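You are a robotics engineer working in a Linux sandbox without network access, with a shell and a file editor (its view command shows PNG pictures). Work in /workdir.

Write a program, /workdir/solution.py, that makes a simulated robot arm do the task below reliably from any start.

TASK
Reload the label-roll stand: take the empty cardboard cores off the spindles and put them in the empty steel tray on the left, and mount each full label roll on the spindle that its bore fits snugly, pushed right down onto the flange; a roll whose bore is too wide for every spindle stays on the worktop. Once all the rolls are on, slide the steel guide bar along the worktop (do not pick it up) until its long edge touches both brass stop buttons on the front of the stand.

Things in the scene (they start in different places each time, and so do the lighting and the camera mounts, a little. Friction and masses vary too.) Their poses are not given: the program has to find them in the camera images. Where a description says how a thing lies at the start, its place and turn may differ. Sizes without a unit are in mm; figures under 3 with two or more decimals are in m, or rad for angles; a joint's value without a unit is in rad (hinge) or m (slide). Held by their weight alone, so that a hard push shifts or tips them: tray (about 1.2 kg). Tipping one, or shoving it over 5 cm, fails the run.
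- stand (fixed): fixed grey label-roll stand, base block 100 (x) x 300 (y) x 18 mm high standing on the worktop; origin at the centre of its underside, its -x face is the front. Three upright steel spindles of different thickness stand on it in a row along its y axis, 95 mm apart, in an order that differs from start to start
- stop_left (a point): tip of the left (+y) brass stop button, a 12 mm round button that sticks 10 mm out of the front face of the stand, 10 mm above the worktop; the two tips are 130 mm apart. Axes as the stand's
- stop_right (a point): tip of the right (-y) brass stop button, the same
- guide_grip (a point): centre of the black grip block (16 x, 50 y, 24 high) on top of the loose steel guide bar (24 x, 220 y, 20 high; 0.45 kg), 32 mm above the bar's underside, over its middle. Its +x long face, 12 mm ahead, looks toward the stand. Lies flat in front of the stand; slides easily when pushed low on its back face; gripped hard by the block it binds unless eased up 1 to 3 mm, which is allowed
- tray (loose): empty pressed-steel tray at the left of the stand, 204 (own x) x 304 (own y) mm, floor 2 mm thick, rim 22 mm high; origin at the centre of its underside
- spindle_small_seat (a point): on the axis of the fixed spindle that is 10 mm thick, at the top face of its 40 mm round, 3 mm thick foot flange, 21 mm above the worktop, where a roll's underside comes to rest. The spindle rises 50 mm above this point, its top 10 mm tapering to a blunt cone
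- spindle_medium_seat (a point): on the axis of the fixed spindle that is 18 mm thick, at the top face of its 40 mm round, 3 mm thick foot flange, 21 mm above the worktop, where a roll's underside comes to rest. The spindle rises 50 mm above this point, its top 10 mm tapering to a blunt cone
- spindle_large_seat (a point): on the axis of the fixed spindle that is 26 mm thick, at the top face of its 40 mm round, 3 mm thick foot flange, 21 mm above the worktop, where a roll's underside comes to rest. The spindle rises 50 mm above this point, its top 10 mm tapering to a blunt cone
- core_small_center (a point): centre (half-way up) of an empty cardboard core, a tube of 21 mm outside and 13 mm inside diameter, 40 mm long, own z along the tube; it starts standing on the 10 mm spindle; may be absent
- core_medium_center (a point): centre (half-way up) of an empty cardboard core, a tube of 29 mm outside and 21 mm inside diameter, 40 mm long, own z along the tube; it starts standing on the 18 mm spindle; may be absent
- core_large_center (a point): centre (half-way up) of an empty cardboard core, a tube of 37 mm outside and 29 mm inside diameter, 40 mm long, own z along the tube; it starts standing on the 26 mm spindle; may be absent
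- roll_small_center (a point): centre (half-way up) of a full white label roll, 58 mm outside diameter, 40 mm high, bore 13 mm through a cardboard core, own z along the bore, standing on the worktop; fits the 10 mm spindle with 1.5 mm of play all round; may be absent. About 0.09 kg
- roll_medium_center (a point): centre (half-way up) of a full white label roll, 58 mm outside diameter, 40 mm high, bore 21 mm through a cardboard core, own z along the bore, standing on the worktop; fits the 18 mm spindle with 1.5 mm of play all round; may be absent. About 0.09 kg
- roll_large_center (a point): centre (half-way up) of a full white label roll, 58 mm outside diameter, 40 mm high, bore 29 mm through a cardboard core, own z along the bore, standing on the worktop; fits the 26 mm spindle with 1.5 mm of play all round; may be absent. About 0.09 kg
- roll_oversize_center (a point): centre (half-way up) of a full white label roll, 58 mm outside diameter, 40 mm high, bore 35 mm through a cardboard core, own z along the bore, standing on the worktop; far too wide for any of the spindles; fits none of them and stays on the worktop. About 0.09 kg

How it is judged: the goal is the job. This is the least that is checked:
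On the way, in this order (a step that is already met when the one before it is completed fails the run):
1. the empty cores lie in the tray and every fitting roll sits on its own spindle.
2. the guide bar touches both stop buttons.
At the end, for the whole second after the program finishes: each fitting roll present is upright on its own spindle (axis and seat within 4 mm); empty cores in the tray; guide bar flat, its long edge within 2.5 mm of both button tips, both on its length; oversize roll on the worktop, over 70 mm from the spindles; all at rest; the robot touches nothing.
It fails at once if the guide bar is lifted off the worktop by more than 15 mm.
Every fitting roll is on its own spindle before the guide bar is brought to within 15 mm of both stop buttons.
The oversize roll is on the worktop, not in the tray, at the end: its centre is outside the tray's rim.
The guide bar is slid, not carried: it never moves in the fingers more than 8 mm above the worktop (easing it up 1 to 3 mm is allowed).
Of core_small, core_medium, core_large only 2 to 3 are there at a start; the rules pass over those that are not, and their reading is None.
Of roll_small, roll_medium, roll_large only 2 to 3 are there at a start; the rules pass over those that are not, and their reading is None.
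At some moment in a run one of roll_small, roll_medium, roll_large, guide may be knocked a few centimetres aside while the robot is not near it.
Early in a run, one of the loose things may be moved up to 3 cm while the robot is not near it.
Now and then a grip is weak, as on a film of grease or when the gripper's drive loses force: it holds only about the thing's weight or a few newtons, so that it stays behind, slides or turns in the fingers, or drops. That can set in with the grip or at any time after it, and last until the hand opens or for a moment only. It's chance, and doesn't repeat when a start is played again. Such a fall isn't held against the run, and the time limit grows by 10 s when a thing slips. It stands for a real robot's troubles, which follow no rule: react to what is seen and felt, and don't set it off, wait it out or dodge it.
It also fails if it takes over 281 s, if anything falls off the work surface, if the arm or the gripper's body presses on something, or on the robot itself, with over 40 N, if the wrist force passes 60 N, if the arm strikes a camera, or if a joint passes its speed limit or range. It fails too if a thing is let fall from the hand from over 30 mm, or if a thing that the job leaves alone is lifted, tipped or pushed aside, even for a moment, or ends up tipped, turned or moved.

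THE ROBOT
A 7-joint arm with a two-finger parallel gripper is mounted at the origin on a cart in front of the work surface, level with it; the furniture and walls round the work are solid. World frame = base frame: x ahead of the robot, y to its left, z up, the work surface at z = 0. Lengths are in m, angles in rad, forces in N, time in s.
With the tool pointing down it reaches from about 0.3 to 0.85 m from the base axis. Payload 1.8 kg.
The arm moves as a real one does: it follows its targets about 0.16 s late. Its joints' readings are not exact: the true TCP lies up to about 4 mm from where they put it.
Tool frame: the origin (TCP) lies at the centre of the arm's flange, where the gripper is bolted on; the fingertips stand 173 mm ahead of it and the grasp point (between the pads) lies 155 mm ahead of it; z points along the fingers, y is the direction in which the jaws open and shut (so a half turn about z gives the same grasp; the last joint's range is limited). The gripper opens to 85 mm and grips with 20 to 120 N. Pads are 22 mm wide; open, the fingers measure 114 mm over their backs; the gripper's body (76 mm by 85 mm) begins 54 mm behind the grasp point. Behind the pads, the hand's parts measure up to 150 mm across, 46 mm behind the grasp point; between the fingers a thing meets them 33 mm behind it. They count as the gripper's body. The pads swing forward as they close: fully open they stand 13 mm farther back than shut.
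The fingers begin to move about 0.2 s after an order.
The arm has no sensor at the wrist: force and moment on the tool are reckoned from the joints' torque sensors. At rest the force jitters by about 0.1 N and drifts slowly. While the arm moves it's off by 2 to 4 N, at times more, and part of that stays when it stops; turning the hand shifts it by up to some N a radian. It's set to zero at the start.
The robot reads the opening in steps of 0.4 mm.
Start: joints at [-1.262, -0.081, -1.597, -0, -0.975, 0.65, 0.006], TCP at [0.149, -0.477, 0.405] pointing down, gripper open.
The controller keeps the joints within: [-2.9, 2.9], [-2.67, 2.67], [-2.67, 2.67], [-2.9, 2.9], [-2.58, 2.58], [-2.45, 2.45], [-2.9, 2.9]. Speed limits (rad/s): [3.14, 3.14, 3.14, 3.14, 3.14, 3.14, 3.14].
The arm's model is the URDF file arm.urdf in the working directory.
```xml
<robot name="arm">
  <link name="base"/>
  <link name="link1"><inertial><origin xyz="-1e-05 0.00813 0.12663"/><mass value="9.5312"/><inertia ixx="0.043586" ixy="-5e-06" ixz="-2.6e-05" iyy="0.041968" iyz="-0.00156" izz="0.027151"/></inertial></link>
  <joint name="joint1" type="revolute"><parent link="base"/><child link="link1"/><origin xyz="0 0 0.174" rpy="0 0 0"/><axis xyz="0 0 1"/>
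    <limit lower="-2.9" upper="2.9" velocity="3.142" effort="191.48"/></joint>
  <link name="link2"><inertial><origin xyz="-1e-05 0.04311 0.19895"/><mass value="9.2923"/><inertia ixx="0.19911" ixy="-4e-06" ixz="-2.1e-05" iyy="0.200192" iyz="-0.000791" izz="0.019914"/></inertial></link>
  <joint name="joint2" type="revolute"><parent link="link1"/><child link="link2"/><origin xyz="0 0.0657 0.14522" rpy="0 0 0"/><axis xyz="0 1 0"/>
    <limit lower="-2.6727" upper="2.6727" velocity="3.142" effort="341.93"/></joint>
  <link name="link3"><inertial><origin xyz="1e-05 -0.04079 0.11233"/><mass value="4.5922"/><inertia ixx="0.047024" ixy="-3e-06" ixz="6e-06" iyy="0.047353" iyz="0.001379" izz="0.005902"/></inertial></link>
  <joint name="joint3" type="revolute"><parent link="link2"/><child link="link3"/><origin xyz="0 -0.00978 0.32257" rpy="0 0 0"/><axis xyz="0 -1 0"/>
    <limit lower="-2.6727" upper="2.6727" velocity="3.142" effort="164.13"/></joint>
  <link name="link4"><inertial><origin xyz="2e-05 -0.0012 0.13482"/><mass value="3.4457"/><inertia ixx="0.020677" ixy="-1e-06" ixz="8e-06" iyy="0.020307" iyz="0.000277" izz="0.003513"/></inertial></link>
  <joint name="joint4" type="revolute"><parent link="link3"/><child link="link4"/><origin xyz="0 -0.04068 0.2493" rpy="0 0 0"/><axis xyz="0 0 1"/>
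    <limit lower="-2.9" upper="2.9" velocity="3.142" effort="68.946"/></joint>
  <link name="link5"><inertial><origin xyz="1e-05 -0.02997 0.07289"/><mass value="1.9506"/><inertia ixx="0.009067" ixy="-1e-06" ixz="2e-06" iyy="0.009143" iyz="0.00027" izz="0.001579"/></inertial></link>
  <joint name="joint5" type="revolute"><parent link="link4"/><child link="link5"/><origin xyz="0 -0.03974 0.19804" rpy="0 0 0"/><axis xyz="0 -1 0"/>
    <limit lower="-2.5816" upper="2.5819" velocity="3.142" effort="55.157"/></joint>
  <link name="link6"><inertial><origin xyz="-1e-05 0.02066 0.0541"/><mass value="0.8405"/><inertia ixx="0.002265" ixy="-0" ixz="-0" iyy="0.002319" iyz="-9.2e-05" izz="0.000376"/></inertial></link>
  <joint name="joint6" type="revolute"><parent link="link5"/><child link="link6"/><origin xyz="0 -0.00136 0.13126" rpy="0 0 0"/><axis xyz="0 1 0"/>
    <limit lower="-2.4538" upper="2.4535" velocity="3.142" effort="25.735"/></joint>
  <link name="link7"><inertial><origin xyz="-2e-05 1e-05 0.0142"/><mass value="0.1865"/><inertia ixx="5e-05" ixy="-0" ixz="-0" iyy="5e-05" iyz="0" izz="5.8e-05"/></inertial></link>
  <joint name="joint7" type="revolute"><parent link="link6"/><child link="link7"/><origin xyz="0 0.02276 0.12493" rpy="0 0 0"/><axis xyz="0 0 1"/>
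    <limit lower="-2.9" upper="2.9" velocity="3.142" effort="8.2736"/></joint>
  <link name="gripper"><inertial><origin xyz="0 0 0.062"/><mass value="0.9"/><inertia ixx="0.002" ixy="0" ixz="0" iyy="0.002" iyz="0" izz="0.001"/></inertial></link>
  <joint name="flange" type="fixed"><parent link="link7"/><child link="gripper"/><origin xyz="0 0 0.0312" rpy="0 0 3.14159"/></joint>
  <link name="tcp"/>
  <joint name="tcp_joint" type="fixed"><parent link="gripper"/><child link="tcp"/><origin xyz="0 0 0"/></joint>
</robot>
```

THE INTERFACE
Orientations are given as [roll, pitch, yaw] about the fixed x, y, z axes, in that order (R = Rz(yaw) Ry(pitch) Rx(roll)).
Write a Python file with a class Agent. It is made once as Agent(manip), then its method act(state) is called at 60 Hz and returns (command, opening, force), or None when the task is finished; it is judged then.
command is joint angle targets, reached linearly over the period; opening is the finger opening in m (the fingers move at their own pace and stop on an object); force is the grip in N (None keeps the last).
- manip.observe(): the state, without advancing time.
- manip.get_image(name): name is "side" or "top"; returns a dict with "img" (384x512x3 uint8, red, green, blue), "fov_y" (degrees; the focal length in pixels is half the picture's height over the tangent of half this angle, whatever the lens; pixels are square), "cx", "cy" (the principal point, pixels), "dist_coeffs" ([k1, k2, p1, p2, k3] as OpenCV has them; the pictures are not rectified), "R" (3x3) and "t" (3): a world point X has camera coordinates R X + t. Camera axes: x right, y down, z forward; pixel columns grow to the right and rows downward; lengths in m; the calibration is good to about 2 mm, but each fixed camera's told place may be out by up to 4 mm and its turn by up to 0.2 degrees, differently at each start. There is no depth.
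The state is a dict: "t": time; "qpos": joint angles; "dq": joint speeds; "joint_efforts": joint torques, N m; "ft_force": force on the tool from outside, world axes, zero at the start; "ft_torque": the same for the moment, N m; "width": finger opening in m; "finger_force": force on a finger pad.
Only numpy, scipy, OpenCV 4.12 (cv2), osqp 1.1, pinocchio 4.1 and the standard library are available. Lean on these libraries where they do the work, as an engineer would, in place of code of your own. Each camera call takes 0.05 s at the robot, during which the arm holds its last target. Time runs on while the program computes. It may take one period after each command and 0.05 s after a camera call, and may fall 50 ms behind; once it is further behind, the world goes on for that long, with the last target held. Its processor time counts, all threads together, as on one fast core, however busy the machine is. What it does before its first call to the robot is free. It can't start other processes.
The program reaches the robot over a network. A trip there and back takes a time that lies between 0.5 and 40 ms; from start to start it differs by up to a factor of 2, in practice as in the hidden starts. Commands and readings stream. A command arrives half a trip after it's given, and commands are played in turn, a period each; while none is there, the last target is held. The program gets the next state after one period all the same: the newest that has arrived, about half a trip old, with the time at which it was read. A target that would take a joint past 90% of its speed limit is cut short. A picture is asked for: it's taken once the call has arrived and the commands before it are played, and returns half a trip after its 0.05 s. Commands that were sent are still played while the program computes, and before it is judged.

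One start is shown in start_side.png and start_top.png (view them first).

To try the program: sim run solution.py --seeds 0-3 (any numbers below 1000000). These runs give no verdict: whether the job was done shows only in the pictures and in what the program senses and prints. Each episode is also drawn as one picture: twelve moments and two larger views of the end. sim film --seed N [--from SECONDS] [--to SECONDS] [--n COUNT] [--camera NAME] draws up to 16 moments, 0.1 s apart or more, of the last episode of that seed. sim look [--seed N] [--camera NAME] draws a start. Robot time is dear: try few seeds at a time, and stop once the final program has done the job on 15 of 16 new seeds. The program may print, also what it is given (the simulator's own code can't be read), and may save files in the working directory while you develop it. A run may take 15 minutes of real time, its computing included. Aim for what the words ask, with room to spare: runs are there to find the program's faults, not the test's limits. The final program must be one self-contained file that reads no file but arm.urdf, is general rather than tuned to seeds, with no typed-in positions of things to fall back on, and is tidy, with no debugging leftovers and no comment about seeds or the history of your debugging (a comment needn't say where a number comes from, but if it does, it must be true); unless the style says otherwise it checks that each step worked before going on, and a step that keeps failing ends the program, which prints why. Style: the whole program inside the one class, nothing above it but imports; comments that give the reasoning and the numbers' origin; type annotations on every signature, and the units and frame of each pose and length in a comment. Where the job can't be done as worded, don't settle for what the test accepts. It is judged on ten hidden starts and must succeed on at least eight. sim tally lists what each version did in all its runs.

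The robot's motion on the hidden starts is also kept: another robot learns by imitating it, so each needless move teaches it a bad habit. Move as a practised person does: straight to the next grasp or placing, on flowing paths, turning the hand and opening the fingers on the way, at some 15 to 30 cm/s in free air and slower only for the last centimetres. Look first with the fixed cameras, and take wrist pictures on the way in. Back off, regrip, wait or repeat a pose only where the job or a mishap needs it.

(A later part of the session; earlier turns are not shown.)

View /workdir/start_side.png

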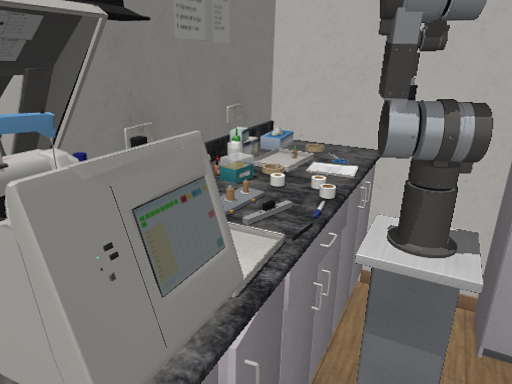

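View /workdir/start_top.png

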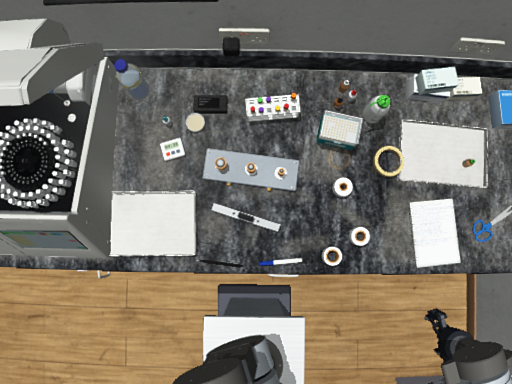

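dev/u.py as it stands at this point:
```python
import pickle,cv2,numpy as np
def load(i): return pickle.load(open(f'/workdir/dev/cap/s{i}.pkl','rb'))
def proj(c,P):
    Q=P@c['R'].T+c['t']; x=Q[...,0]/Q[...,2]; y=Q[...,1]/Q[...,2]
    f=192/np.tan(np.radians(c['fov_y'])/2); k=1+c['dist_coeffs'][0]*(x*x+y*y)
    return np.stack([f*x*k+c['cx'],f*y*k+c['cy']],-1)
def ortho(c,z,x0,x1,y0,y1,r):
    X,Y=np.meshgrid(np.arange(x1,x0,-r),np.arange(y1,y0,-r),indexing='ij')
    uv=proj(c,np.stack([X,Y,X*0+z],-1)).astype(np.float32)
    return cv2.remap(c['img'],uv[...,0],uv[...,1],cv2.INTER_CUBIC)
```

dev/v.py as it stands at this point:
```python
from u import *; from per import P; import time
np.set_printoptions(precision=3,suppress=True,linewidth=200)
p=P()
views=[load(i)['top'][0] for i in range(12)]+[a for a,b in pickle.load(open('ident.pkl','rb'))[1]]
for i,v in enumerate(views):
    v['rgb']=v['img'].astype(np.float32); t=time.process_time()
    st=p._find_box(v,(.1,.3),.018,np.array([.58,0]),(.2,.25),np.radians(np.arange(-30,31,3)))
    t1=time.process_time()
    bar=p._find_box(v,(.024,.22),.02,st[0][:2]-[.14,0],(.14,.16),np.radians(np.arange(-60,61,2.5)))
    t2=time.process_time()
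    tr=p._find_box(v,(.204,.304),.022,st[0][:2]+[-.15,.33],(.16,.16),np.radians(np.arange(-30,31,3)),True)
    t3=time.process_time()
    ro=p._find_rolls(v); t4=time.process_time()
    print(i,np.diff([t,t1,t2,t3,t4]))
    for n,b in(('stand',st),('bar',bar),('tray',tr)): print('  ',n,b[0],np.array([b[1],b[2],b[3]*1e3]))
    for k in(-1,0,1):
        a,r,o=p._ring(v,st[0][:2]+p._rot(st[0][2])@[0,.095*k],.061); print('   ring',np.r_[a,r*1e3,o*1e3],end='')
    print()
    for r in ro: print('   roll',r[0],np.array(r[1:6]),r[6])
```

```bash
cd /workdir; cat > solution.py <<'E'
from collections import deque
from typing import Any, Generator, Iterator, Optional, Sequence

import cv2
import numpy as np
import pinocchio as pin


class Agent:
    """Reloads the label-roll stand: cores to the tray, rolls on, guide bar to the stops.

    Lengths are in m, angles in rad, forces in N and times in s throughout.

    There are two versions of the world frame, some millimetres apart:
      seen frame: the world as the top camera's calibration gives it. Things are kept in it.
      arm frame:  the world as the joint readings give it. Motion is commanded in it.
    A roll has only 1.5 mm of play, so the shift between them is measured by touch: a core
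    gripped on its fixed spindle pulls the hand towards the spindle's true axis.

    A hand pose is (x, y, z, yaw) of the grasp point in the arm frame, fingers down. At
    yaw 0 the jaws move along y. A thing's pose is (x, y, yaw) in the seen frame.
    The steps of the job are generators that yield once per control period.
    """

    RATE = 60  # Hz

    # Sizes from the task description (m). Heights are above the worktop.
    SIZES = ("small", "medium", "large")
    BORE = {"small": 0.013, "medium": 0.021, "large": 0.029, "oversize": 0.035}
    WALL = 0.004  # cardboard, e.g. (21 - 13) / 2
    PLAY = 0.0015  # between a bore and its spindle, all round
    ROLL = 0.058  # outside diameter
    HEIGHT = 0.040  # of a roll or a core
    STAND = (0.100, 0.300, 0.018)  # own x, y, z; likewise BAR and TRAY
    BAR = (0.024, 0.220, 0.020)
    TRAY = (0.204, 0.304, 0.022)
    TRAY_FLOOR = 0.002
    PITCH = 0.095  # between spindles
    SEAT = 0.021  # top of a flange
    TIP = 0.071  # top of a spindle
    STOPS = np.array([[-0.060, 0.065], [-0.060, -0.065]])  # button tips, stand frame
    BLOCK_THICKNESS, BLOCK_TOP = 0.016, 0.044  # the bar's grip block
    GRASP_AHEAD = 0.155  # from the flange to the grasp point
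    FINGERTIP = 0.018  # from the grasp point to the fingertips

    # Grasp point above the underside of a held roll or core (m): the pads cover its upper
    # two thirds, and the hand's inner parts stay 11 mm above the spindle when it is seated.
    HOLD = 0.028
    # Grasp point height in transit (m): a held thing clears the spindles by over 20 mm.
    CARRY = 0.122

    # Speeds (m/s). The arm runs on for 0.16 s after a touch and gives about 1 mm per 8 N,
    # so SLOW, used where a touch is unlikely, peaks near 40 N and CREEP near 25 N.
    FAST, BRISK, SLOW, CREEP = 0.28, 0.15, 0.025, 0.015
    TOUCH = 7.0  # N, clear of the 2 to 4 N by which the force is off in motion
    TRIES = 5  # per step, before giving up

    def __init__(self, manip: Any) -> None:
        cv2.setNumThreads(1)
        self._manip = manip
        self._model = pin.buildModelFromUrdf("arm.urdf")
        self._data = self._model.createData()
        self._tcp = self._model.getFrameId("tcp")

        self._state: dict = {}
        self._forces: deque = deque(maxlen=self.RATE // 2)  # latest readings, world axes
        self._q = np.zeros(7)  # joint targets
        self._pose = np.zeros(4)  # commanded hand pose
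        self._stride = np.zeros(4)  # its change in the last period
        self._opening, self._grip = 0.085, 20.0
        self._held: Optional[float] = None  # finger opening on the thing in the hand

        # arm xy = seen xy + shift. Camera and arm are each out by up to about 4 mm.
        self._shift = np.zeros(2)
        self._shift_cov = np.eye(2) * 0.004 ** 2

        self._first: dict = {}  # the first picture
        self._view: dict = {}  # the latest picture
        self._stand = self._bar = self._tray = np.zeros(3)  # poses, seen frame
        self._spindles: dict[str, np.ndarray] = {}  # xy, seen frame, from left to right
        self._rolls: dict[str, np.ndarray] = {}  # not mounted: underside xyz, seen frame
        self._clutter = np.zeros((0, 2))  # xy of other things on the worktop, seen frame
        self._spots: list[np.ndarray] = []  # xy of the cores in the tray, tray frame
        self._job = self._work()

    def act(self, state: dict) -> Optional[tuple[np.ndarray, float, float]]:
        """Advances the job by one period; returns (joint targets, opening, grip force)."""
        if not self._state:
            self._state, self._q = state, np.array(state["qpos"])
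            self._pose = self._measured()
        self._state = state
        self._forces.append(np.array(state["ft_force"]))
        before = self._pose.copy()
        try:
            next(self._job)
        except StopIteration:
            return None
        except RuntimeError as reason:
            print(f"Gave up at {state['t']:.1f} s: {reason}.")
            return None
        self._stride = self._pose - before
        self._q = self._solve(self._pose)
        return self._q.copy(), self._opening, self._grip

    # ------------------------------------------------------------------ the job

    def _work(self) -> Iterator[None]:
        cores = self._survey()
        fitting = [size for size in self._spindles if size in self._rolls]
        # The arm comes from the right, so the cores go from right to left. The rolls go on
        # from left to right: over the right spindle the arm would hide those still waiting.
        for count, size in enumerate(reversed(cores)):
            yield from self._clear_core(size, crosswise=count == 1)
        for size in fitting:
            yield from self._load_roll(size)
        yield from self._set_bar()
        for size in fitting:
            if not self._is_mounted(size):
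                raise RuntimeError(f"the {size} roll is not seen on its spindle at the end")
        print(f"Done at {self._state['t']:.1f} s.")

    def _report(self, mishap: str) -> None:
        print(f"{self._state['t']:.1f} s: {mishap}.")

    # ------------------------------------------------------------------ cores

    def _clear_core(self, size: str, crosswise: bool) -> Iterator[None]:
        """Gets one core into the tray, from its spindle or from wherever it has dropped."""
        stray = None
        for _ in range(self.TRIES):
            if stray is None:
                gripped = yield from self._grip_core(size, crosswise)
            else:
                gripped = yield from self._grip_stray_core(*stray)
            if gripped:
                start = self._pose.copy()
                hold = start[2] - (self.SEAT if stray is None else self._support(stray[0]))
                if (yield from self._carry_to_tray(hold)):
                    return
                self._report(f"the {size} core slipped out of the fingers")
                # Lost before it was clear of the spindle, it has slid back down.
                if stray is None and self._lost_at[2] - start[2] < self.TIP - self.SEAT - 0.005:
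                    continue
            else:
                self._report(f"no grip on the {size} core")
            found, stray = yield from self._seek_core(size)
            if found == "tray":
                return
        raise RuntimeError(f"the {size} core could not be brought to the tray")

    def _grip_core(self, size: str, crosswise: bool) -> Generator[None, None, bool]:
        """Grips a core on its spindle and learns the frame shift along the jaws.

        One core is taken crosswise, so that the shift is felt in both directions.
        """
        outer = self.BORE[size] + 2 * self.WALL
        spindle = self._spindles[size]
        yaw = self._stand[2] + crosswise * np.pi / 2
        # 14 mm of room on each side covers the largest shift plus the play.
        target = np.r_[spindle + self._shift, self.SEAT + self.HOLD, yaw]
        if not (yield from self._reach(target, outer + 0.028)):
            return False
        yield from self._order_grip(20.0)
        self._look(tray=True)
        yield from self._wait(0.05)
        free_force = self._force(4)
        if not (yield from self._await_grip(outer - 0.004, outer + 0.008)):
            return False

        # If the jaws were off centre by more than the play, the core has come up against the
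        # spindle and drawn the hand over; the axis then lies one play further that way.
        jaw = self._rotation(yaw)[:, 1]
        here = self._measured()[:2] @ jaw
        drawn = here - target[:2] @ jaw
        pull = (self._force(4) - free_force)[:2] @ jaw
        lean = np.clip(pull / 4.0 + drawn / 0.001, -1, 1)  # full at 4 N or 1 mm
        axis = here + lean * (self.PLAY + max(self._held - outer, 0) / 2)
        # Kalman update. A reading is good to the play, evenly spread: sigma about 0.8 mm.
        gain = self._shift_cov @ jaw / (jaw @ self._shift_cov @ jaw + 0.0008 ** 2)
        self._shift = self._shift + gain * (axis - (spindle + self._shift) @ jaw)
        self._shift_cov = self._shift_cov - np.outer(gain, jaw @ self._shift_cov)
        self._centre = target[:2] + jaw * (axis - target[:2] @ jaw)
        self._note("core", size, "pull", pull, "drawn", drawn * 1e3, "w", (self._held - outer) * 1e3, self._shift * 1e3)
        return True

    def _grip_stray_core(self, xy: np.ndarray, along: float) -> Generator[None, None, bool]:
        """Grips a dropped core at xy (seen frame) whose long side points along yaw `along`.

        With the fingertips 6 mm above its support, the same grasp fits it lying or standing.
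        """
        opening, floor = self.HEIGHT + 0.020, self._support(xy)
        along = (along + np.pi / 2) % np.pi - np.pi / 2
        yaw = self._free_yaw(xy, opening, [along, along - np.copysign(np.pi / 2, along)])
        target = np.r_[xy + self._shift, floor + self.FINGERTIP + 0.006, yaw]
        if not (yield from self._reach(target, opening, hazard=floor + self.HEIGHT)):
            return False
        yield from self._order_grip(20.0)
        self._centre = target[:2]
        return (yield from self._await_grip(0.016, self.HEIGHT + 0.010))

    def _carry_to_tray(self, hold: float) -> Generator[None, None, bool]:
        """Sets the held core down in the tray; the grasp point is `hold` above its underside."""
        spot = self._tray_spot()
        xy = self._to_world(self._tray, spot) + self._shift
        low, yaw = self.TRAY_FLOOR + hold, self._tray[2]
        z, turn = self._pose[2:]
        # The first millimetres centre the core on its spindle. The lift ends a little above
        # CARRY, since the path's rounding begins 20 mm before the corner.
        outcome = yield from self._move([
            ([*self._centre, z + 0.005, turn], 0.04),
            ([*self._centre, self.CARRY + 0.006, turn], 0.11),
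            ([*xy, self.CARRY - 0.010, yaw], self.FAST),
            ([*xy, low + 0.009, yaw], self.BRISK),
            ([*xy, low + 0.001, yaw], self.SLOW),
        ], feel_over=xy)
        if outcome == "lost":
            return False
        self._spots.append(spot)
        yield from self._release(look=True)
        return True

    def _tray_spot(self) -> np.ndarray:
        """A free place for a core, xy in the tray frame.

        The row nearest the stand keeps the hand away from the machine beside the tray, and
        is far enough from the rim for the fingers even if the tray has just been nudged.
        """
        spots = [np.array([x, y]) for y in (-0.092, -0.050) for x in (0.0, 0.052, -0.052)]
        room = [min([np.linalg.norm(spot - s) for s in self._spots] + [0.050]) for spot in spots]
        return spots[int(np.argmax(room))]

    def _seek_core(self, size: str) -> Generator[None, None, tuple[str, Optional[tuple]]]:
        """Finds a lost core: ("spindle", None), ("tray", None) or ("stray", (xy, yaw))."""
        over = self._pose[:2].copy()
        for swing in (-0.7, 0.7):
            yield from self._step_aside(over, swing)
            if self._core_radius(self._spindles[size]) is not None:
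                return "spindle", None
            # A dropped core may still be rolling: wait until two pictures agree.
            before = None
            for _ in range(12):
                stray = self._find_stray_core()
                if stray is None or (before is not None
                                     and np.linalg.norm(stray[0] - before[0]) < 0.002):
                    break
                before = stray
                yield from self._wait(0.3)
                self._look(tray=True)
            if stray is not None and not self._inside(self._tray, self.TRAY, stray[0]):
                return "stray", stray
            if stray is not None:
                self._spots.append(self._to_own(self._tray, stray[0]))
                return "tray", None
        # The machine on the left hides the tray's far end from the camera.
        if self._inside(self._tray, self.TRAY, over, margin=0.05):
            self._report(f"the {size} core fell at the tray and is out of sight; taken to be in it")
            return "tray", None
        raise RuntimeError(f"the dropped {size} core is nowhere to be seen")

    # ------------------------------------------------------------------ rolls

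    def _load_roll(self, size: str) -> Iterator[None]:
        """Gets one roll from wherever it stands onto its spindle."""
        for _ in range(self.TRIES):
            if not (yield from self._grip_roll(size)):
                self._report(f"no grip on the {size} roll")
            elif (yield from self._mount(size)):
                return
            if (yield from self._seek_roll(size)):
                return
        raise RuntimeError(f"the {size} roll could not be mounted")

    def _grip_roll(self, size: str) -> Generator[None, None, bool]:
        xy, floor = self._rolls[size][:2], self._rolls[size][2]
        opening = 0.080  # 11 mm of room on each side
        yaws = self._stand[2] + np.radians(sorted(range(-90, 90, 5), key=abs))
        target = np.r_[xy + self._shift, floor + self.HOLD, self._free_yaw(xy, opening, yaws)]
        if not (yield from self._reach(target, opening, hazard=floor + self.HEIGHT)):
            return False
        # 25 N holds the 0.9 N roll well, yet lets it slide before the wrist is overloaded.
        yield from self._order_grip(25.0)
        self._look(bar=True)
        return (yield from self._await_grip(self.ROLL - 0.004, self.ROLL + 0.003))

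    def _mount(self, size: str) -> Generator[None, None, bool]:
        """Takes the held roll to its spindle. True if it was felt to reach the flange."""
        home = self._pose.copy()
        del self._rolls[size]
        # The jaws centre the roll only along their own direction. Keeping the hand's yaw lets
        # what is left of the frame shift cancel in the other; the limit keeps the knuckles
        # away from the things behind the stand.
        yaw = np.clip(home[3], self._stand[2] - 0.8, self._stand[2] + 0.8)
        top, seat = self.TIP + self.HOLD, self.SEAT + self.HOLD  # grasp point heights
        axis = self._spindles[size] + self._shift
        approach = [([*home[:2], self.CARRY, home[3]], self.BRISK),
                    ([*axis, self.CARRY + 0.004, yaw], self.FAST)]
        # After a miss, try beside the spot (mm, along and across the pads). The cone catches
        # about 4 mm, and the roll's place along the pads is the least certain.
        for miss in ((0, 0), (5, 0), (-5, 0), (0, 5), (0, -5), (10, 0), (-10, 0)):
            xy = axis + self._rotation(yaw) @ miss / 1000
            if not approach:
                clear = max(self._pose[2], top) + 0.005
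                approach = [([*self._pose[:2], clear, yaw], 0.05), ([*xy, clear, yaw], 0.03)]
            outcome = yield from self._insert(approach, xy, yaw)
            approach = []
            if outcome == "lost":
                self._report(f"the {size} roll slipped out of the fingers")
                return False
            short = self._pose[2] - seat
            self._note("seat", size, outcome, short * 1e3, (self._pose[:2] - axis) @ self._rotation(yaw) * 1e3, yaw)
            # A stop within 24 mm of the seat means the spindle is in the bore, with the roll
            # perhaps lower in the fingers than it was; let go, it can only sink to the flange.
            if short < 0.024:
                sure = outcome == "touch" and abs(short) < 0.005
                yield from self._release(look=sure)
                if not sure:
                    self._report(f"the {size} roll did not stop where its flange should be")
                return sure
            self._report(f"the {size} roll missed its spindle")

        # It must sit badly in the fingers: put it back, to be gripped afresh.
        outcome = yield from self._move([
            ([*self._pose[:2], self.CARRY + 0.010, yaw], 0.08),
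            ([*home[:2], self.CARRY, home[3]], self.FAST),
            (home + [0, 0, 0.025, 0], self.BRISK),
            (home, self.SLOW),
        ], feel_over=home[:2])
        if outcome != "lost":
            yield from self._release()
        return False

    def _insert(self, approach: list, xy: np.ndarray, yaw: float) -> Generator[None, None, str]:
        """Follows `approach`, then lowers the roll at xy (arm frame), yielding sideways.

        Returns "touch" (something stopped it), "lost" or "done" (nothing was felt).
        """
        top, seat = self.TIP + self.HOLD, self.SEAT + self.HOLD  # grasp point heights
        # Creep where a touch is due, with 6 mm to spare for the arm's height error: over the
        # spindle's 10 mm cone, and onto the flange.
        route = approach + [([*xy, top + 0.005, yaw], 0.07), ([*xy, top - 0.010, yaw], 0.02),
                            ([*xy, seat + 0.006, yaw], 0.06), ([*xy, seat - 0.008, yaw], self.CREEP)]
        give, free_force = np.zeros(2), None
        for pose in self._path(route):
            if self._is_lost():
                yield from self._brake()
                return "lost"
            if free_force is None and self._is_over(xy) and self._stride[2] < 0:
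                free_force = self._force(6)
            if free_force is not None:
                force = self._force(3) - free_force
                side = np.linalg.norm(force[:2])
                # Give way by 0.6 mm/s per N over 3 N: stable at some 5 N/mm and 0.2 s of lag.
                give += force[:2] / max(side, 3.0) * max(side - 3.0, 0) * 0.0006 / self.RATE
                # Sliding down the cone takes more force than finding the flange.
                if force[2] > (self.TOUCH if pose[2] < seat + 0.006 else 2 * self.TOUCH):
                    self._pose[2] = self._measured()[2]
                    return "touch"
            self._pose = pose + [*give, 0, 0]
            yield
        return "done"

    def _seek_roll(self, size: str) -> Generator[None, None, bool]:
        """Finds a roll again after a mishap. True if it is on its spindle after all."""
        over = self._pose[:2].copy()
        self._rolls.pop(size, None)
        for swing in (0.7, -0.7):
            yield from self._step_aside(over, swing)
            if self._is_mounted(size):
                return True
            seen = self._find_rolls()
            if size in seen:
                self._rolls[size] = seen[size]
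                return False
        raise RuntimeError(f"the {size} roll is not seen standing anywhere")

    # ------------------------------------------------------------------ guide bar

    def _set_bar(self) -> Iterator[None]:
        """Slides the bar to the stops until the camera confirms that it lies against both."""
        for _ in range(self.TRIES):
            if (yield from self._grip_bar()):
                yield from self._slide_bar()
            # Up and 170 mm back, where the wrist no longer hides the bar or the stand.
            x, y, _, yaw = self._pose
            yield from self._move([([x, y, 0.100, yaw], self.BRISK),
                                   ([max(x - 0.170, 0.33), y, self.CARRY, yaw], self.FAST)])
            yield from self._wait(0.1)
            if not self._look(bar=True):
                yield from self._step_aside(np.array([x, y]), -0.7)
            tips = self._to_own(self._bar, self._to_world(self._stand, self.STOPS))
            gaps = tips[:, 0] - self.BAR[0] / 2
            self._note("gaps", gaps * 1e3, tips[:, 1] * 1e3)
            if gaps.max() < 0.0018 and np.abs(tips[:, 1]).max() < self.BAR[1] / 2 - 0.010:
                return
            self._report("the guide bar is not against both stops")
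        raise RuntimeError("the guide bar could not be brought to the stops")

    def _grip_bar(self) -> Generator[None, None, bool]:
        """Grips the block across its thickness, the fingertips 6 mm above the bar."""
        yaw = self._bar[2] + (np.pi / 2 if self._pose[3] > self._bar[2] else -np.pi / 2)
        target = np.r_[self._bar[:2] + self._shift, self.BAR[2] + self.FINGERTIP + 0.006, yaw]
        if not (yield from self._reach(target, self.BLOCK_THICKNESS + 0.020, self.BLOCK_TOP)):
            return False
        yield from self._order_grip(30.0)
        return (yield from self._await_grip(self.BLOCK_THICKNESS - 0.004,
                                            self.BLOCK_THICKNESS + 0.005))

    def _slide_bar(self) -> Iterator[None]:
        """Squares the gripped bar to the stand and slides it on until the stops are felt."""
        ahead = self._rotation(self._stand[2])[:, 0]
        goal = self._stand[:2] + (self.STOPS[0, 0] - self.BAR[0] / 2) * ahead + self._shift
        x, y, z, turn = self._pose
        yaw = turn + self._stand[2] - self._bar[2]
        ease = 0.0015  # just enough to keep the bar from binding
        gap = np.clip((goal - [x, y]) @ ahead, 0.0, 0.010)
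        route = [([x, y, z + ease, turn], 0.01),
                 ([*(goal - gap * ahead), z + ease, yaw], 0.09),
                 ([*(goal + 0.010 * ahead), z + ease, yaw], 0.012)]
        free_force = None
        for pose in self._path(route):
            if self._is_lost():
                self._report("the guide bar slipped out of the fingers")
                yield from self._brake()
                break
            if free_force is None and np.linalg.norm(pose[:2] - goal) < 0.006:
                free_force = self._force(8)
            if free_force is not None and (free_force - self._force(3))[:2] @ ahead > self.TOUCH:
                break
            self._pose = pose
            yield
        self._note("bar", (self._measured()[:2] - goal) @ ahead * 1e3, (self._measured()[2] - z) * 1e3)
        # The arm's lag presses the bar home against both stops; meanwhile take the ease off.
        for _ in range(6):
            self._pose[2] -= ease / 6
            yield
        yield from self._release()

    # ------------------------------------------------------------------ hand

    def _reach(self, target: np.ndarray, opening: float,
               hazard: Optional[float] = None) -> Generator[None, None, bool]:
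        """Brings the open hand up, over and down to the hand pose `target`.

        `hazard` is the height at which the fingertips would land on the thing, had it been
        knocked aside unseen; they pass it slowly. False if they touched anything.
        """
        xy, z, yaw = target[:2], target[2], target[3]
        route = []
        if self._pose[2] < self.CARRY - 0.015:
            route.append(([*self._pose[:2], self.CARRY, self._pose[3]], self.BRISK))
        route.append(([*xy, self.CARRY + 0.005, yaw], self.FAST))
        if hazard is not None:
            # The open fingers' tips stand back from where they are when shut.
            touch = hazard + self.FINGERTIP - 0.013 * (opening / 0.085) ** 2
            route += [([*xy, touch + 0.004, yaw], self.BRISK), ([*xy, touch - 0.007, yaw], self.SLOW)]
        route += [([*xy, z + 0.006, yaw], self.BRISK if hazard is None else 0.08), (target, 0.05)]
        if (yield from self._move(route, feel_over=xy, opening=opening)) == "done":
            return True
        yield from self._move([(self._pose + [0, 0, 0.010, 0], 0.08)])
        return False

    def _order_grip(self, force: float) -> Iterator[None]:
        """Orders the fingers shut. They start 0.2 s later, which leaves time for a picture."""
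        self._opening, self._grip = 0.0, force
        yield

    def _await_grip(self, least: float, most: float) -> Generator[None, None, bool]:
        """Waits for the fingers to stop. Opens them again unless that is in the given range."""
        start = self._state["width"]
        widths: deque = deque(maxlen=7)
        for _ in range(2 * self.RATE):
            yield
            widths.append(self._state["width"])
            if widths[-1] < start - 0.002 and np.ptp(widths) < 0.0005:
                break
        self._held = self._state["width"]
        self._note("grip", self._held * 1e3, self._state["finger_force"])
        if least <= self._held <= most:
            return True
        yield from self._release()
        return False

    def _release(self, look: bool = False) -> Iterator[None]:
        """Opens by 7 mm a side; with `look`, the rolls are looked at while the fingers start."""
        width, self._held = self._state["width"], None
        self._opening = min(width + 0.014, 0.085)
        yield
        if look:
            self._look(rolls=True, bar=True)
        for _ in range(self.RATE):
            if self._state["width"] > min(width + 0.003, 0.084):
                return
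            yield
        raise RuntimeError("the fingers do not open")

    def _is_lost(self) -> bool:
        """Whether the fingers have just closed on where the held thing was."""
        if self._held is None or self._state["width"] > self._held - 0.006:
            return False
        self._held, self._lost_at = None, self._measured()
        return True

    def _free_yaw(self, xy: np.ndarray, opening: float, yaws: Sequence[float]) -> float:
        """The first of `yaws` that leaves the fingers 15 mm of room round a thing at xy (seen
        frame), or else the roomiest."""
        circle = self._circle(24)
        points = [self._clutter, self._outline(self._bar, self.BAR),
                  self._outline(self._tray, self.TRAY)]
        points += [spindle + 0.020 * circle for spindle in self._spindles.values()]
        points += [roll[:2] + self.ROLL / 2 * circle for roll in self._rolls.values()
                   if np.linalg.norm(roll[:2] - xy) > 0.010]
        if not self._support(xy):
            points.append(self._outline(self._stand, self.STAND))
        around = np.vstack(points) - xy
        room = []
        for yaw in yaws:
            # The fingers are 22 mm wide; with their knuckles, they reach 25 mm beyond the pads.
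            outside = np.abs(around @ self._rotation(yaw)) - [0.011, opening / 2 + 0.025]
            distance = np.linalg.norm(np.maximum(outside, 0), axis=1) + np.minimum(outside.max(1), 0)
            room.append(min(distance.min(), 0.015))
        return float(yaws[int(np.argmax(room))])

    # ------------------------------------------------------------------ arm

    def _measured(self) -> np.ndarray:
        """The hand pose according to the joint readings."""
        pin.framesForwardKinematics(self._model, self._data, np.array(self._state["qpos"]))
        tool = self._data.oMf[self._tcp]
        return np.r_[tool.translation + self.GRASP_AHEAD * tool.rotation[:, 2],
                     np.arctan2(tool.rotation[1, 0], tool.rotation[0, 0])]

    def _solve(self, pose: np.ndarray) -> np.ndarray:
        """Joint targets for a hand pose, by Newton steps from the last ones.

        Joint 6 keeps its start angle, so that a place is always reached in the same posture
        and with the same reading error.
        """
        turn = pin.rpy.rpyToMatrix(np.pi, 0.0, pose[3])
        flange = pose[:3] - self.GRASP_AHEAD * turn[:, 2]
        q, free = self._q.copy(), [0, 1, 2, 3, 4, 6]
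        for _ in range(2):
            jacobian = pin.computeFrameJacobian(self._model, self._data, q, self._tcp,
                                                pin.LOCAL_WORLD_ALIGNED)
            pin.framesForwardKinematics(self._model, self._data, q)
            tool = self._data.oMf[self._tcp]
            error = np.r_[flange - tool.translation, pin.log3(turn @ tool.rotation.T)]
            q[free] += np.linalg.solve(jacobian[:, free], error)
        return q

    def _path(self, route: list) -> np.ndarray:
        """Hand poses, one per period, along `route`, a list of (hand pose, speed up to it).

        The straight legs are smoothed over 0.4 s, which rounds the corners and blends the
        speeds, so the arm flows through without stopping.
        """
        poses, times = [self._pose], [0.0]
        for pose, speed in route:
            leg = np.array(pose) - poses[-1]
            # The hand turns at up to 1.6 rad/s, half the joint's limit.
            times.append(times[-1] + max(np.linalg.norm(leg[:3]) / speed, abs(leg[3]) / 1.6, 1e-3))
            poses.append(np.array(pose))
        window = np.hanning(25)[1:-1]
        clock = np.arange(2 - len(window), times[-1] * self.RATE + len(window)) / self.RATE
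        return np.transpose([np.convolve(np.interp(clock, times, axis), window / window.sum(), "valid")
                             for axis in np.transpose(poses)])

    def _move(self, route: list, feel_over: Optional[np.ndarray] = None,
              opening: Optional[float] = None) -> Generator[None, None, str]:
        """Follows `route` and returns "done", "lost" (the held thing) or "touch".

        A touch is felt for while going down over `feel_over` (xy, arm frame). `opening` is
        ordered as soon as the fingers are above whatever they have just let go of.
        """
        free_force = None
        for pose in self._path(route):
            if self._is_lost():
                yield from self._brake()
                return "lost"
            if opening is not None and (pose[2] > self.CARRY - 0.030 or opening > self._opening == 0):
                self._opening = opening
            # Turning the hand shifts the force reading, so its zero is taken only here.
            if free_force is None and feel_over is not None:
                if self._is_over(feel_over) and self._stride[2] < 0:
                    free_force = self._force(6)
            if free_force is not None and (self._force(2) - free_force)[2] > self.TOUCH:
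                self._pose[2] = self._measured()[2]
                return "touch"
            self._pose = pose
            yield
        return "done"

    def _is_over(self, xy: np.ndarray) -> bool:
        """Whether the hand has been commanded to within 1 mm of xy (arm frame)."""
        return bool(np.linalg.norm(self._pose[:2] - xy) < 0.001)

    def _brake(self) -> Iterator[None]:
        """Ends an interrupted move smoothly, but without going any lower."""
        stride = self._stride.copy()
        stride[2] = max(stride[2], 0.0)
        for share in np.linspace(1, 0, 12):
            self._pose = self._pose + share * stride
            yield

    def _step_aside(self, xy: np.ndarray, swing: float) -> Iterator[None]:
        """Swings the arm by `swing` about its base, off xy (arm frame), and looks there."""
        bearing = np.clip(np.arctan2(xy[1], xy[0]) + swing, -1.3, 0.6)  # short of the machine
        x, y, z, yaw = self._pose
        height = max(z, self.CARRY)
        yield from self._move([
            ([x, y, height, yaw], self.BRISK),
            ([0.40 * np.cos(bearing), 0.40 * np.sin(bearing), height, yaw], self.FAST)])
        yield from self._wait(0.1)
        self._look(rolls=True, bar=True, tray=True)

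    def _force(self, count: int) -> np.ndarray:
        """The force on the tool (world axes), averaged over the last `count` readings."""
        return np.mean(list(self._forces)[-count:], axis=0)

    def _wait(self, seconds: float) -> Iterator[None]:
        for _ in range(round(seconds * self.RATE)):
            yield

    # ------------------------------------------------------------------ finding things

    def _survey(self) -> list[str]:
        """Finds everything while the arm is out of the way; returns the cores, left to right."""
        self._first = self._view = self._picture()
        # The search covers the part of the worktop that lies ahead within the arm's reach.
        stand = self._find_box(self.STAND, np.array([0.58, 0.0]), (0.22, 0.25), 30)
        if stand is None:
            raise RuntimeError("the stand is not seen")
        self._stand = stand
        bar, tray = self._find_bar(), self._find_tray()
        self._rolls = self._find_rolls()
        if bar is None or tray is None or len(self._rolls.keys() & self.SIZES) < 2:
            raise RuntimeError("the guide bar, the tray or the rolls are not seen")
        self._bar, self._tray = bar, tray

        # A spindle is known by its core. At most one is bare, and it has the size left over.
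        seats = self._to_world(stand, np.array([[0, self.PITCH], [0, 0], [0, -self.PITCH]]))
        radii = [self._core_radius(seat) for seat in seats]
        sizes = [radius and min(self.SIZES, key=lambda s: abs((self.BORE[s] + self.WALL) / 2 - radius))
                 for radius in radii]
        cores = [size for size in sizes if size]
        if len(cores) < 2 or len(set(cores)) < len(cores):
            raise RuntimeError("the cores' sizes cannot be told apart")
        bare = next((size for size in self.SIZES if size not in cores), "")
        self._spindles = {size or bare: seat for size, seat in zip(sizes, seats)}
        self._clutter = self._find_clutter()
        self._note("survey", self._stand, cores, self._rolls, self._bar, self._tray)
        return cores

    def _look(self, rolls: bool = False, bar: bool = False, tray: bool = False) -> bool:
        """Takes a picture and updates the named things, which may have been knocked aside.

        What the arm hides keeps its last pose. Returns whether the bar was seen.
        """
        self._view = self._picture()
        if rolls:
            seen = self._find_rolls()
            self._rolls = {size: seen.get(size, xyz) for size, xyz in self._rolls.items()}
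        tray_pose = self._find_tray() if tray else None
        if tray_pose is not None:
            self._tray = tray_pose
        bar_pose = self._find_bar() if bar else None
        if bar_pose is not None:
            self._bar = bar_pose
        self._note("look", rolls and seen, bar and bar_pose, tray and tray_pose)
        return bar_pose is not None

    def _find_bar(self) -> Optional[np.ndarray]:
        """The bar's pose (seen frame); it is looked for in front of the stand."""
        return self._find_box(self.BAR, self._stand[:2] - [0.16, 0.0], (0.14, 0.18), 66)

    def _find_tray(self) -> Optional[np.ndarray]:
        """The tray's pose (seen frame); it is looked for to the left of the stand."""
        return self._find_box(self.TRAY, self._stand[:2] + [-0.15, 0.35], (0.16, 0.16), 24,
                              left_end=False)

    def _find_box(self, size: tuple[float, float, float], centre: np.ndarray,
                  reach: tuple[float, float], degrees: int,
                  left_end: bool = True) -> Optional[np.ndarray]:
        """The pose (seen frame) of a box of `size` that is brighter than the worktop.

        Searches within `reach` of `centre` (xy, seen frame) and within `degrees` of yaw 0,
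        then fits the edges of its top. Without `left_end`, its +y end may be hidden.
        """
        cell = 0.004
        hx, hy = np.round(np.array(size[:2]) / 2 / cell).astype(int)
        nx, ny = np.round(np.array(reach) / cell).astype(int)
        grid = self._grid(centre, np.array(reach) + np.hypot(*size[:2]) / 2 + 0.02, cell)
        # In log brightness, an edge has the same contrast in light and in shadow.
        grey = np.log(self._sample(self._view, grid, size[2]).mean(-1) + 10)
        row, col = np.array(grey.shape) // 2
        ends = (-1, 1) if left_end else (-1,)

        def at(image: np.ndarray, i: int, j: int) -> np.ndarray:
            return image[row - nx + i:row + nx + 1 + i, col - ny + j:col + ny + 1 + j]

        best, pose = -np.inf, np.zeros(3)
        for angle in range(-degrees, degrees + 1, 3):
            turn = cv2.getRotationMatrix2D((float(col), float(row)), -angle, 1)
            image = cv2.warpAffine(grey, turn, grey.shape[::-1], borderMode=cv2.BORDER_REPLICATE)
            along, across = cv2.blur(image, (hy - 1, 1)), cv2.blur(image, (1, 2 * hx - 1))
            steps = [at(along, side * (hx - 1), half * hy // 2) - at(along, side * (hx + 2), half * hy // 2)
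                     for side in (-1, 1) for half in (-1, 1)]
            steps += [at(across, 0, end * (hy - 2)) - at(across, 0, end * (hy + 2)) for end in ends]
            # The weakest edge counts most: only the whole outline tells a box from clutter.
            score = np.min(steps, 0) + 0.3 * np.mean(steps, 0)
            i, j = np.unravel_index(score.argmax(), score.shape)
            if score[i, j] > best:
                best, yaw = score[i, j], np.radians(angle)
                pose = np.r_[centre + self._rotation(yaw) @ [i - nx, j - ny] * cell, yaw]

        a, b = size[0] / 2, size[1] / 2
        edge = [((side * a, y), (side, 0)) for side in (-1, 1) for y in np.linspace(-b, b, 42)[1:-1]]
        edge += [((x, end * b), (0, end)) for end in ends
                 for x in np.linspace(-0.7 * a, 0.7 * a, max(5, int(40 * a / b)))]
        for span in (0.010, 0.006):
            points, normals = np.swapaxes(edge, 0, 1) @ self._rotation(pose[2]).T
            lever = points[:, 0] * normals[:, 1] - points[:, 1] * normals[:, 0]
            offsets = self._edge_offsets(pose[:2] + points, normals, size[2], span, np.ones(3))
            # The last unknown takes up the blur that moves all edges in or out alike.
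            change, agreeing = self._fit(np.c_[normals, lever, np.ones(len(edge))], offsets)
            pose = pose + change[:3]
        # A tray's thin rim gives ragged edges, and its far end is not looked at.
        self._box_q = (best, agreeing)
        return pose if best > 0.35 and agreeing > (0.85 if left_end else 0.4) else None

    def _find_rolls(self) -> dict[str, np.ndarray]:
        """The rolls that stand free, by size: the centre of each underside, xyz, seen frame."""
        cell, pad = 0.003, 12
        grid = self._grid(np.array([0.53, -0.15]), (0.26, 0.48), cell)
        # In blue, a roll's top is a bright ring round dark cardboard, on a darker ground.
        blue = np.log(self._sample(self._view, grid, self.HEIGHT)[..., 2] + 10)
        padded = np.pad(blue, pad, mode="edge")

        def ring(radius: float) -> np.ndarray:
            corners = pad + np.round(self._circle(16) * radius / cell).astype(int)
            return np.array([padded[i:i + blue.shape[0], j:j + blue.shape[1]] for i, j in corners])

        white = ring(0.025)  # between the widest cardboard (21.5 mm) and the rim (29 mm)
        score = np.minimum(white.min(0) - cv2.blur(blue, (3, 3)), (white - ring(0.035)).mean(0) + 0.2)
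        rolls: dict[str, np.ndarray] = {}
        for _ in range(8):
            peak = np.unravel_index(score.argmax(), score.shape)
            if score[peak] < 0.3:
                break
            cv2.circle(score, (int(peak[1]), int(peak[0])), round(0.045 / cell), 0.0, -1)
            floor = self._support(grid[peak])
            roll = self._fit_roll(grid[peak], floor + self.HEIGHT, 0.016, 0.011)
            if roll and all(np.linalg.norm(roll[1] - xy) > 0.020 for xy in self._spindles.values()):
                rolls.setdefault(roll[0], np.r_[roll[1], floor])
        return rolls

    def _fit_roll(self, xy: np.ndarray, z: float, radius: float,
                  span: float) -> Optional[tuple[str, np.ndarray]]:
        """A roll's size and centre (xy, seen frame), given that its top is near xy at height z.

        Fits the edge between paper and cardboard, looked for within `span` of `radius`; unlike
        the rim, it is not blurred by the roll's side.
        """
        circle = self._circle(48)
        for width in (span, 0.006, 0.005):
            inward = self._edge_offsets(xy + radius * circle, -circle, z, width, np.array([0, 0, 1]))
            change, agreeing = self._fit(np.c_[circle, np.ones(len(circle))], -inward)
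            xy, radius = xy + change[:2], radius + change[2]
        brown = self._brownness(self._sample(self._view, (xy + (radius - 0.002) * circle)[None], z))
        if agreeing < 0.8 or brown.mean() < 0.15:
            return None
        # The bright paper spills about 1 mm over the cardboard in the picture.
        return min(self.BORE, key=lambda s: abs(self.BORE[s] / 2 + self.WALL - 0.001 - radius)), xy

    def _is_mounted(self, size: str) -> bool:
        """Whether the latest picture shows the roll's top centred on its spindle, at full depth."""
        spindle = self._spindles[size]
        roll = self._fit_roll(spindle, self.SEAT + self.HEIGHT, self.BORE[size] / 2 + self.WALL, 0.005)
        self._note("mounted", size, roll and (roll[0], (roll[1] - spindle) * 1e3))
        return roll is not None and bool(np.linalg.norm(roll[1] - spindle) < 0.004)

    def _core_radius(self, xy: np.ndarray) -> Optional[float]:
        """The mean radius of the cardboard round the spindle at xy (seen frame), if any."""
        grid = self._grid(xy, (0.024, 0.024), 0.001)
        radius = np.linalg.norm(grid - xy, axis=-1)
        brown = self._brownness(self._sample(self._view, grid, self.SEAT + self.HEIGHT))
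        weight = np.maximum(brown - 0.15, 0) * (radius < 0.024)
        return float((weight * radius).sum() / weight.sum()) if weight.sum() > 5 else None

    def _find_stray_core(self) -> Optional[tuple[np.ndarray, float]]:
        """Cardboard that was not there at first and belongs to nothing known.

        Returns its xy and the yaw of its long side, seen frame.
        """
        cell = 0.002
        grid = self._grid(np.array([0.58, 0.05]), (0.30, 0.50), cell)
        now, first = (self._brownness(self._sample(view, grid, 0.018)) for view in (self._view, self._first))
        mask = ((now > 0.2) & (cv2.dilate(first, np.ones((3, 3))) < 0.2)).astype(np.uint8)
        mask = cv2.morphologyEx(mask, cv2.MORPH_CLOSE, np.ones((3, 3)))
        known = [roll[:2] for roll in self._rolls.values()]
        known += [self._to_world(self._tray, spot) for spot in self._spots]
        contours, _ = cv2.findContours(mask, cv2.RETR_EXTERNAL, cv2.CHAIN_APPROX_NONE)
        for contour in sorted(contours, key=cv2.contourArea, reverse=True):
            if cv2.contourArea(contour) * cell ** 2 < 0.00015:  # under half the smallest core's end
                break
            outline = grid[contour[:, 0, 1], contour[:, 0, 0]].astype(np.float32)
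            centre, sides, angle = cv2.minAreaRect(outline)
            if all(np.linalg.norm(centre - xy) > 0.022 for xy in known):
                return np.array(centre), float(np.radians(angle + 90 * (sides[1] > sides[0])))
        return None

    def _find_clutter(self) -> np.ndarray:
        """Points (xy, seen frame) of the bright or coloured things that are not part of the job."""
        grid = self._grid(np.array([0.56, -0.05]), (0.25, 0.58), 0.004)
        rgb = cv2.blur(self._sample(self._view, grid, 0.020), (3, 3))
        grey = rgb.mean(-1)
        worktop = np.percentile(grey, 35)  # most of the area is bare
        points = grid[(grey > 2.4 * worktop) | (np.ptp(rgb, axis=-1) > 0.4 * (rgb.max(-1) + 10))]
        keep = np.ones(len(points), bool)
        for pose, size in ((self._stand, self.STAND), (self._bar, self.BAR), (self._tray, self.TRAY)):
            keep &= ~self._inside(pose, size, points, margin=0.015)
        for roll in self._rolls.values():
            keep &= np.linalg.norm(points - roll[:2], axis=1) > self.ROLL / 2 + 0.012
        return points[keep]

    # ------------------------------------------------------------------ pictures

    def _picture(self) -> dict:
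        """A top picture with its calibration. The side camera sees only part of the stand."""
        view = dict(self._manip.get_image("top"))
        view["rgb"] = view["img"].astype(np.float32)
        return view

    @staticmethod
    def _sample(view: dict, xy: np.ndarray, z: float) -> np.ndarray:
        """The colours at a 2-D array of points xy at height z (seen frame)."""
        camera = xy @ view["R"][:, :2].T + (z * view["R"][:, 2] + view["t"])
        x, y = (camera[..., :2] / camera[..., 2:]).astype(np.float32).transpose(2, 0, 1)
        k1, k2, p1, p2, k3 = map(float, view["dist_coeffs"])
        focal = float(view["img"].shape[0] / 2 / np.tan(np.radians(view["fov_y"]) / 2))
        r2 = x * x + y * y
        radial = 1 + r2 * (k1 + r2 * (k2 + r2 * k3))
        u = focal * (x * radial + 2 * p1 * x * y + p2 * (r2 + 2 * x * x)) + float(view["cx"])
        v = focal * (y * radial + 2 * p2 * x * y + p1 * (r2 + 2 * y * y)) + float(view["cy"])
        return cv2.remap(view["rgb"], u, v, cv2.INTER_LINEAR, borderMode=cv2.BORDER_REPLICATE)

    @staticmethod
    def _brownness(rgb: np.ndarray) -> np.ndarray:
        """Red over blue, whatever the light: about 0.3 on cardboard, near 0 on grey or white."""
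        return (rgb[..., 0] - rgb[..., 2]) / (rgb[..., 0] + rgb[..., 2] + 20)

    def _edge_offsets(self, points: np.ndarray, normals: np.ndarray, z: float, span: float,
                      channels: np.ndarray) -> np.ndarray:
        """How far along its normal, within `span`, the picture darkens most steeply from each
        point (xy at height z, seen frame); `channels` weighs red, green and blue."""
        steps = np.arange(-span, span + 1e-6, 0.0005)
        profiles = self._sample(self._view, points[:, None] + steps[:, None] * normals[:, None], z)
        fall = -np.gradient(cv2.GaussianBlur(profiles @ channels.astype(float), (9, 1), 2), axis=1)
        # The centroid of the steepest part resolves a small fraction of the 3 mm pixel.
        near = np.abs(steps - steps[fall.argmax(1)][:, None]) < 0.004
        weight = np.maximum(fall - 0.6 * np.abs(fall.max(1, keepdims=True)), 0) * near + 1e-9
        return weight @ steps / weight.sum(1)

    @staticmethod
    def _fit(matrix: np.ndarray, offsets: np.ndarray) -> tuple[np.ndarray, float]:
        """Least squares that discounts outliers; also the share of `offsets` met to 1.5 mm."""
        weight = np.ones(len(offsets))
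        for _ in range(6):
            solution = np.linalg.lstsq(matrix * weight[:, None], offsets * weight, rcond=None)[0]
            residual = offsets - matrix @ solution
            weight = 1 / np.hypot(1, residual / 0.0008)
        return solution, float(np.mean(np.abs(residual) < 0.0015))

    # ------------------------------------------------------------------ plane geometry

    @staticmethod
    def _rotation(yaw: float) -> np.ndarray:
        return np.array([[np.cos(yaw), -np.sin(yaw)], [np.sin(yaw), np.cos(yaw)]])

    @staticmethod
    def _circle(count: int) -> np.ndarray:
        """Unit vectors spread evenly round a circle."""
        angles = np.arange(count) * 2 * np.pi / count
        return np.c_[np.cos(angles), np.sin(angles)]

    @staticmethod
    def _grid(centre: np.ndarray, reach: Sequence[float], cell: float) -> np.ndarray:
        """Points xy, `cell` apart, within `reach` (x, y) of `centre` and in the same frame."""
        nx, ny = np.round(np.array(reach) / cell).astype(int)
        return centre + cell * np.mgrid[-nx:nx + 1, -ny:ny + 1].transpose(1, 2, 0)

    def _to_world(self, pose: np.ndarray, xy: np.ndarray) -> np.ndarray:
        """Points from the own frame of a thing at `pose` into the seen frame."""
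        return pose[:2] + xy @ self._rotation(pose[2]).T

    def _to_own(self, pose: np.ndarray, xy: np.ndarray) -> np.ndarray:
        """Points from the seen frame into the own frame of a thing at `pose`."""
        return (xy - pose[:2]) @ self._rotation(pose[2])

    def _inside(self, pose: np.ndarray, size: tuple[float, float, float], xy: np.ndarray,
                margin: float = 0.0) -> np.ndarray:
        """Which points xy (seen frame) lie over a box of `size` at `pose`, grown by `margin`."""
        return np.all(np.abs(self._to_own(pose, xy)) < np.array(size[:2]) / 2 + margin, axis=-1)

    def _outline(self, pose: np.ndarray, size: tuple[float, float, float]) -> np.ndarray:
        """Points xy (seen frame) round the edge of a box of `size` at `pose`."""
        circle = self._circle(160)
        return self._to_world(pose, circle / np.abs(circle).max(1, keepdims=True) * size[:2] / 2)

    def _support(self, xy: np.ndarray) -> float:
        """The height of what a thing at xy (seen frame) rests on: the stand or the worktop."""
        return self.STAND[2] if self._inside(self._stand, self.STAND, xy) else 0.0

    def _note(self, *a): pass
E
cd dev; cat > v.py <<'E'
import sys,os; sys.path.insert(0,'/workdir'); os.chdir('/workdir')
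from u import *; from solution import Agent; import time
np.set_printoptions(precision=3,suppress=True,linewidth=200)
class M:
    def get_image(s,n): return s.v
ims=[]
for i in range(12):
    m=M(); m.v=load(i)['top'][0]; a=Agent(m); t=time.process_time(); c=a._survey(); t1=time.process_time()
    a._look(rolls=True,bar=True); t2=time.process_time()
    o=ortho(m.v,0.02,0.28,0.82,-0.62,0.5,0.002)[...,::-1].copy(); px=lambda p:(int((.5-p[1])/.002),int((.82-p[0])/.002))
    for p in a._clutter: cv2.circle(o,px(p),0,(0,0,255))
    for s,r in a._rolls.items():
        y=a._free_yaw(r[:2],.08,a._stand[2]+np.radians(sorted(range(-90,90,5),key=abs))); j=a._rotation(y)[:,1]*.055
        cv2.line(o,px(r[:2]+j),px(r[:2]-j),(0,255,0),2)
    ims.append(o); print(i,c,list(a._spindles),list(a._rolls),a._find_stray_core(),round(t1-t,3),round(t2-t1,3))
cv2.imwrite('dev/a.png',np.vstack([np.hstack(ims[i:i+3]) for i in range(0,12,3)]))
E
OPENBLAS_NUM_THREADS=1 python3 v.py
```

View /workdir/dev/a.png

```text
0 ['medium', 'large', 'small'] ['medium', 'large', 'small'] ['oversize', 'medium', 'large', 'small'] None 0.145 0.057
1 ['large', 'small', 'medium'] ['large', 'small', 'medium'] ['small', 'oversize', 'medium', 'large'] None 0.114 0.054
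2 ['medium', 'small', 'large'] ['medium', 'small', 'large'] ['large', 'small', 'oversize'] None 0.116 0.047
3 ['small', 'large'] ['small', 'medium', 'large'] ['medium', 'small', 'oversize'] None 0.106 0.053
4 ['large', 'small', 'medium'] ['large', 'small', 'medium'] ['small', 'oversize', 'medium'] None 0.089 0.043
5 ['medium', 'large', 'small'] ['medium', 'large', 'small'] ['small', 'large', 'oversize'] None 0.127 0.058
6 ['medium', 'small', 'large'] ['medium', 'small', 'large'] ['small', 'oversize', 'medium'] None 0.121 0.053
7 ['medium', 'small', 'large'] ['medium', 'small', 'large'] ['medium', 'large', 'oversize'] None 0.1 0.049
8 ['large', 'medium', 'small'] ['large', 'medium', 'small'] ['large', 'medium', 'small', 'oversize'] None 0.099 0.048
9 ['small', 'large'] ['small', 'medium', 'large'] ['medium', 'small', 'oversize', 'large'] None 0.104 0.051
10 ['medium', 'small'] ['medium', 'small', 'large'] ['small', 'large', 'oversize', 'medium'] None 0.092 0.043
11 ['small', 'large', 'medium'] ['small', 'large', 'medium'] ['oversize', 'medium', 'small'] None 0.108 0.047
```

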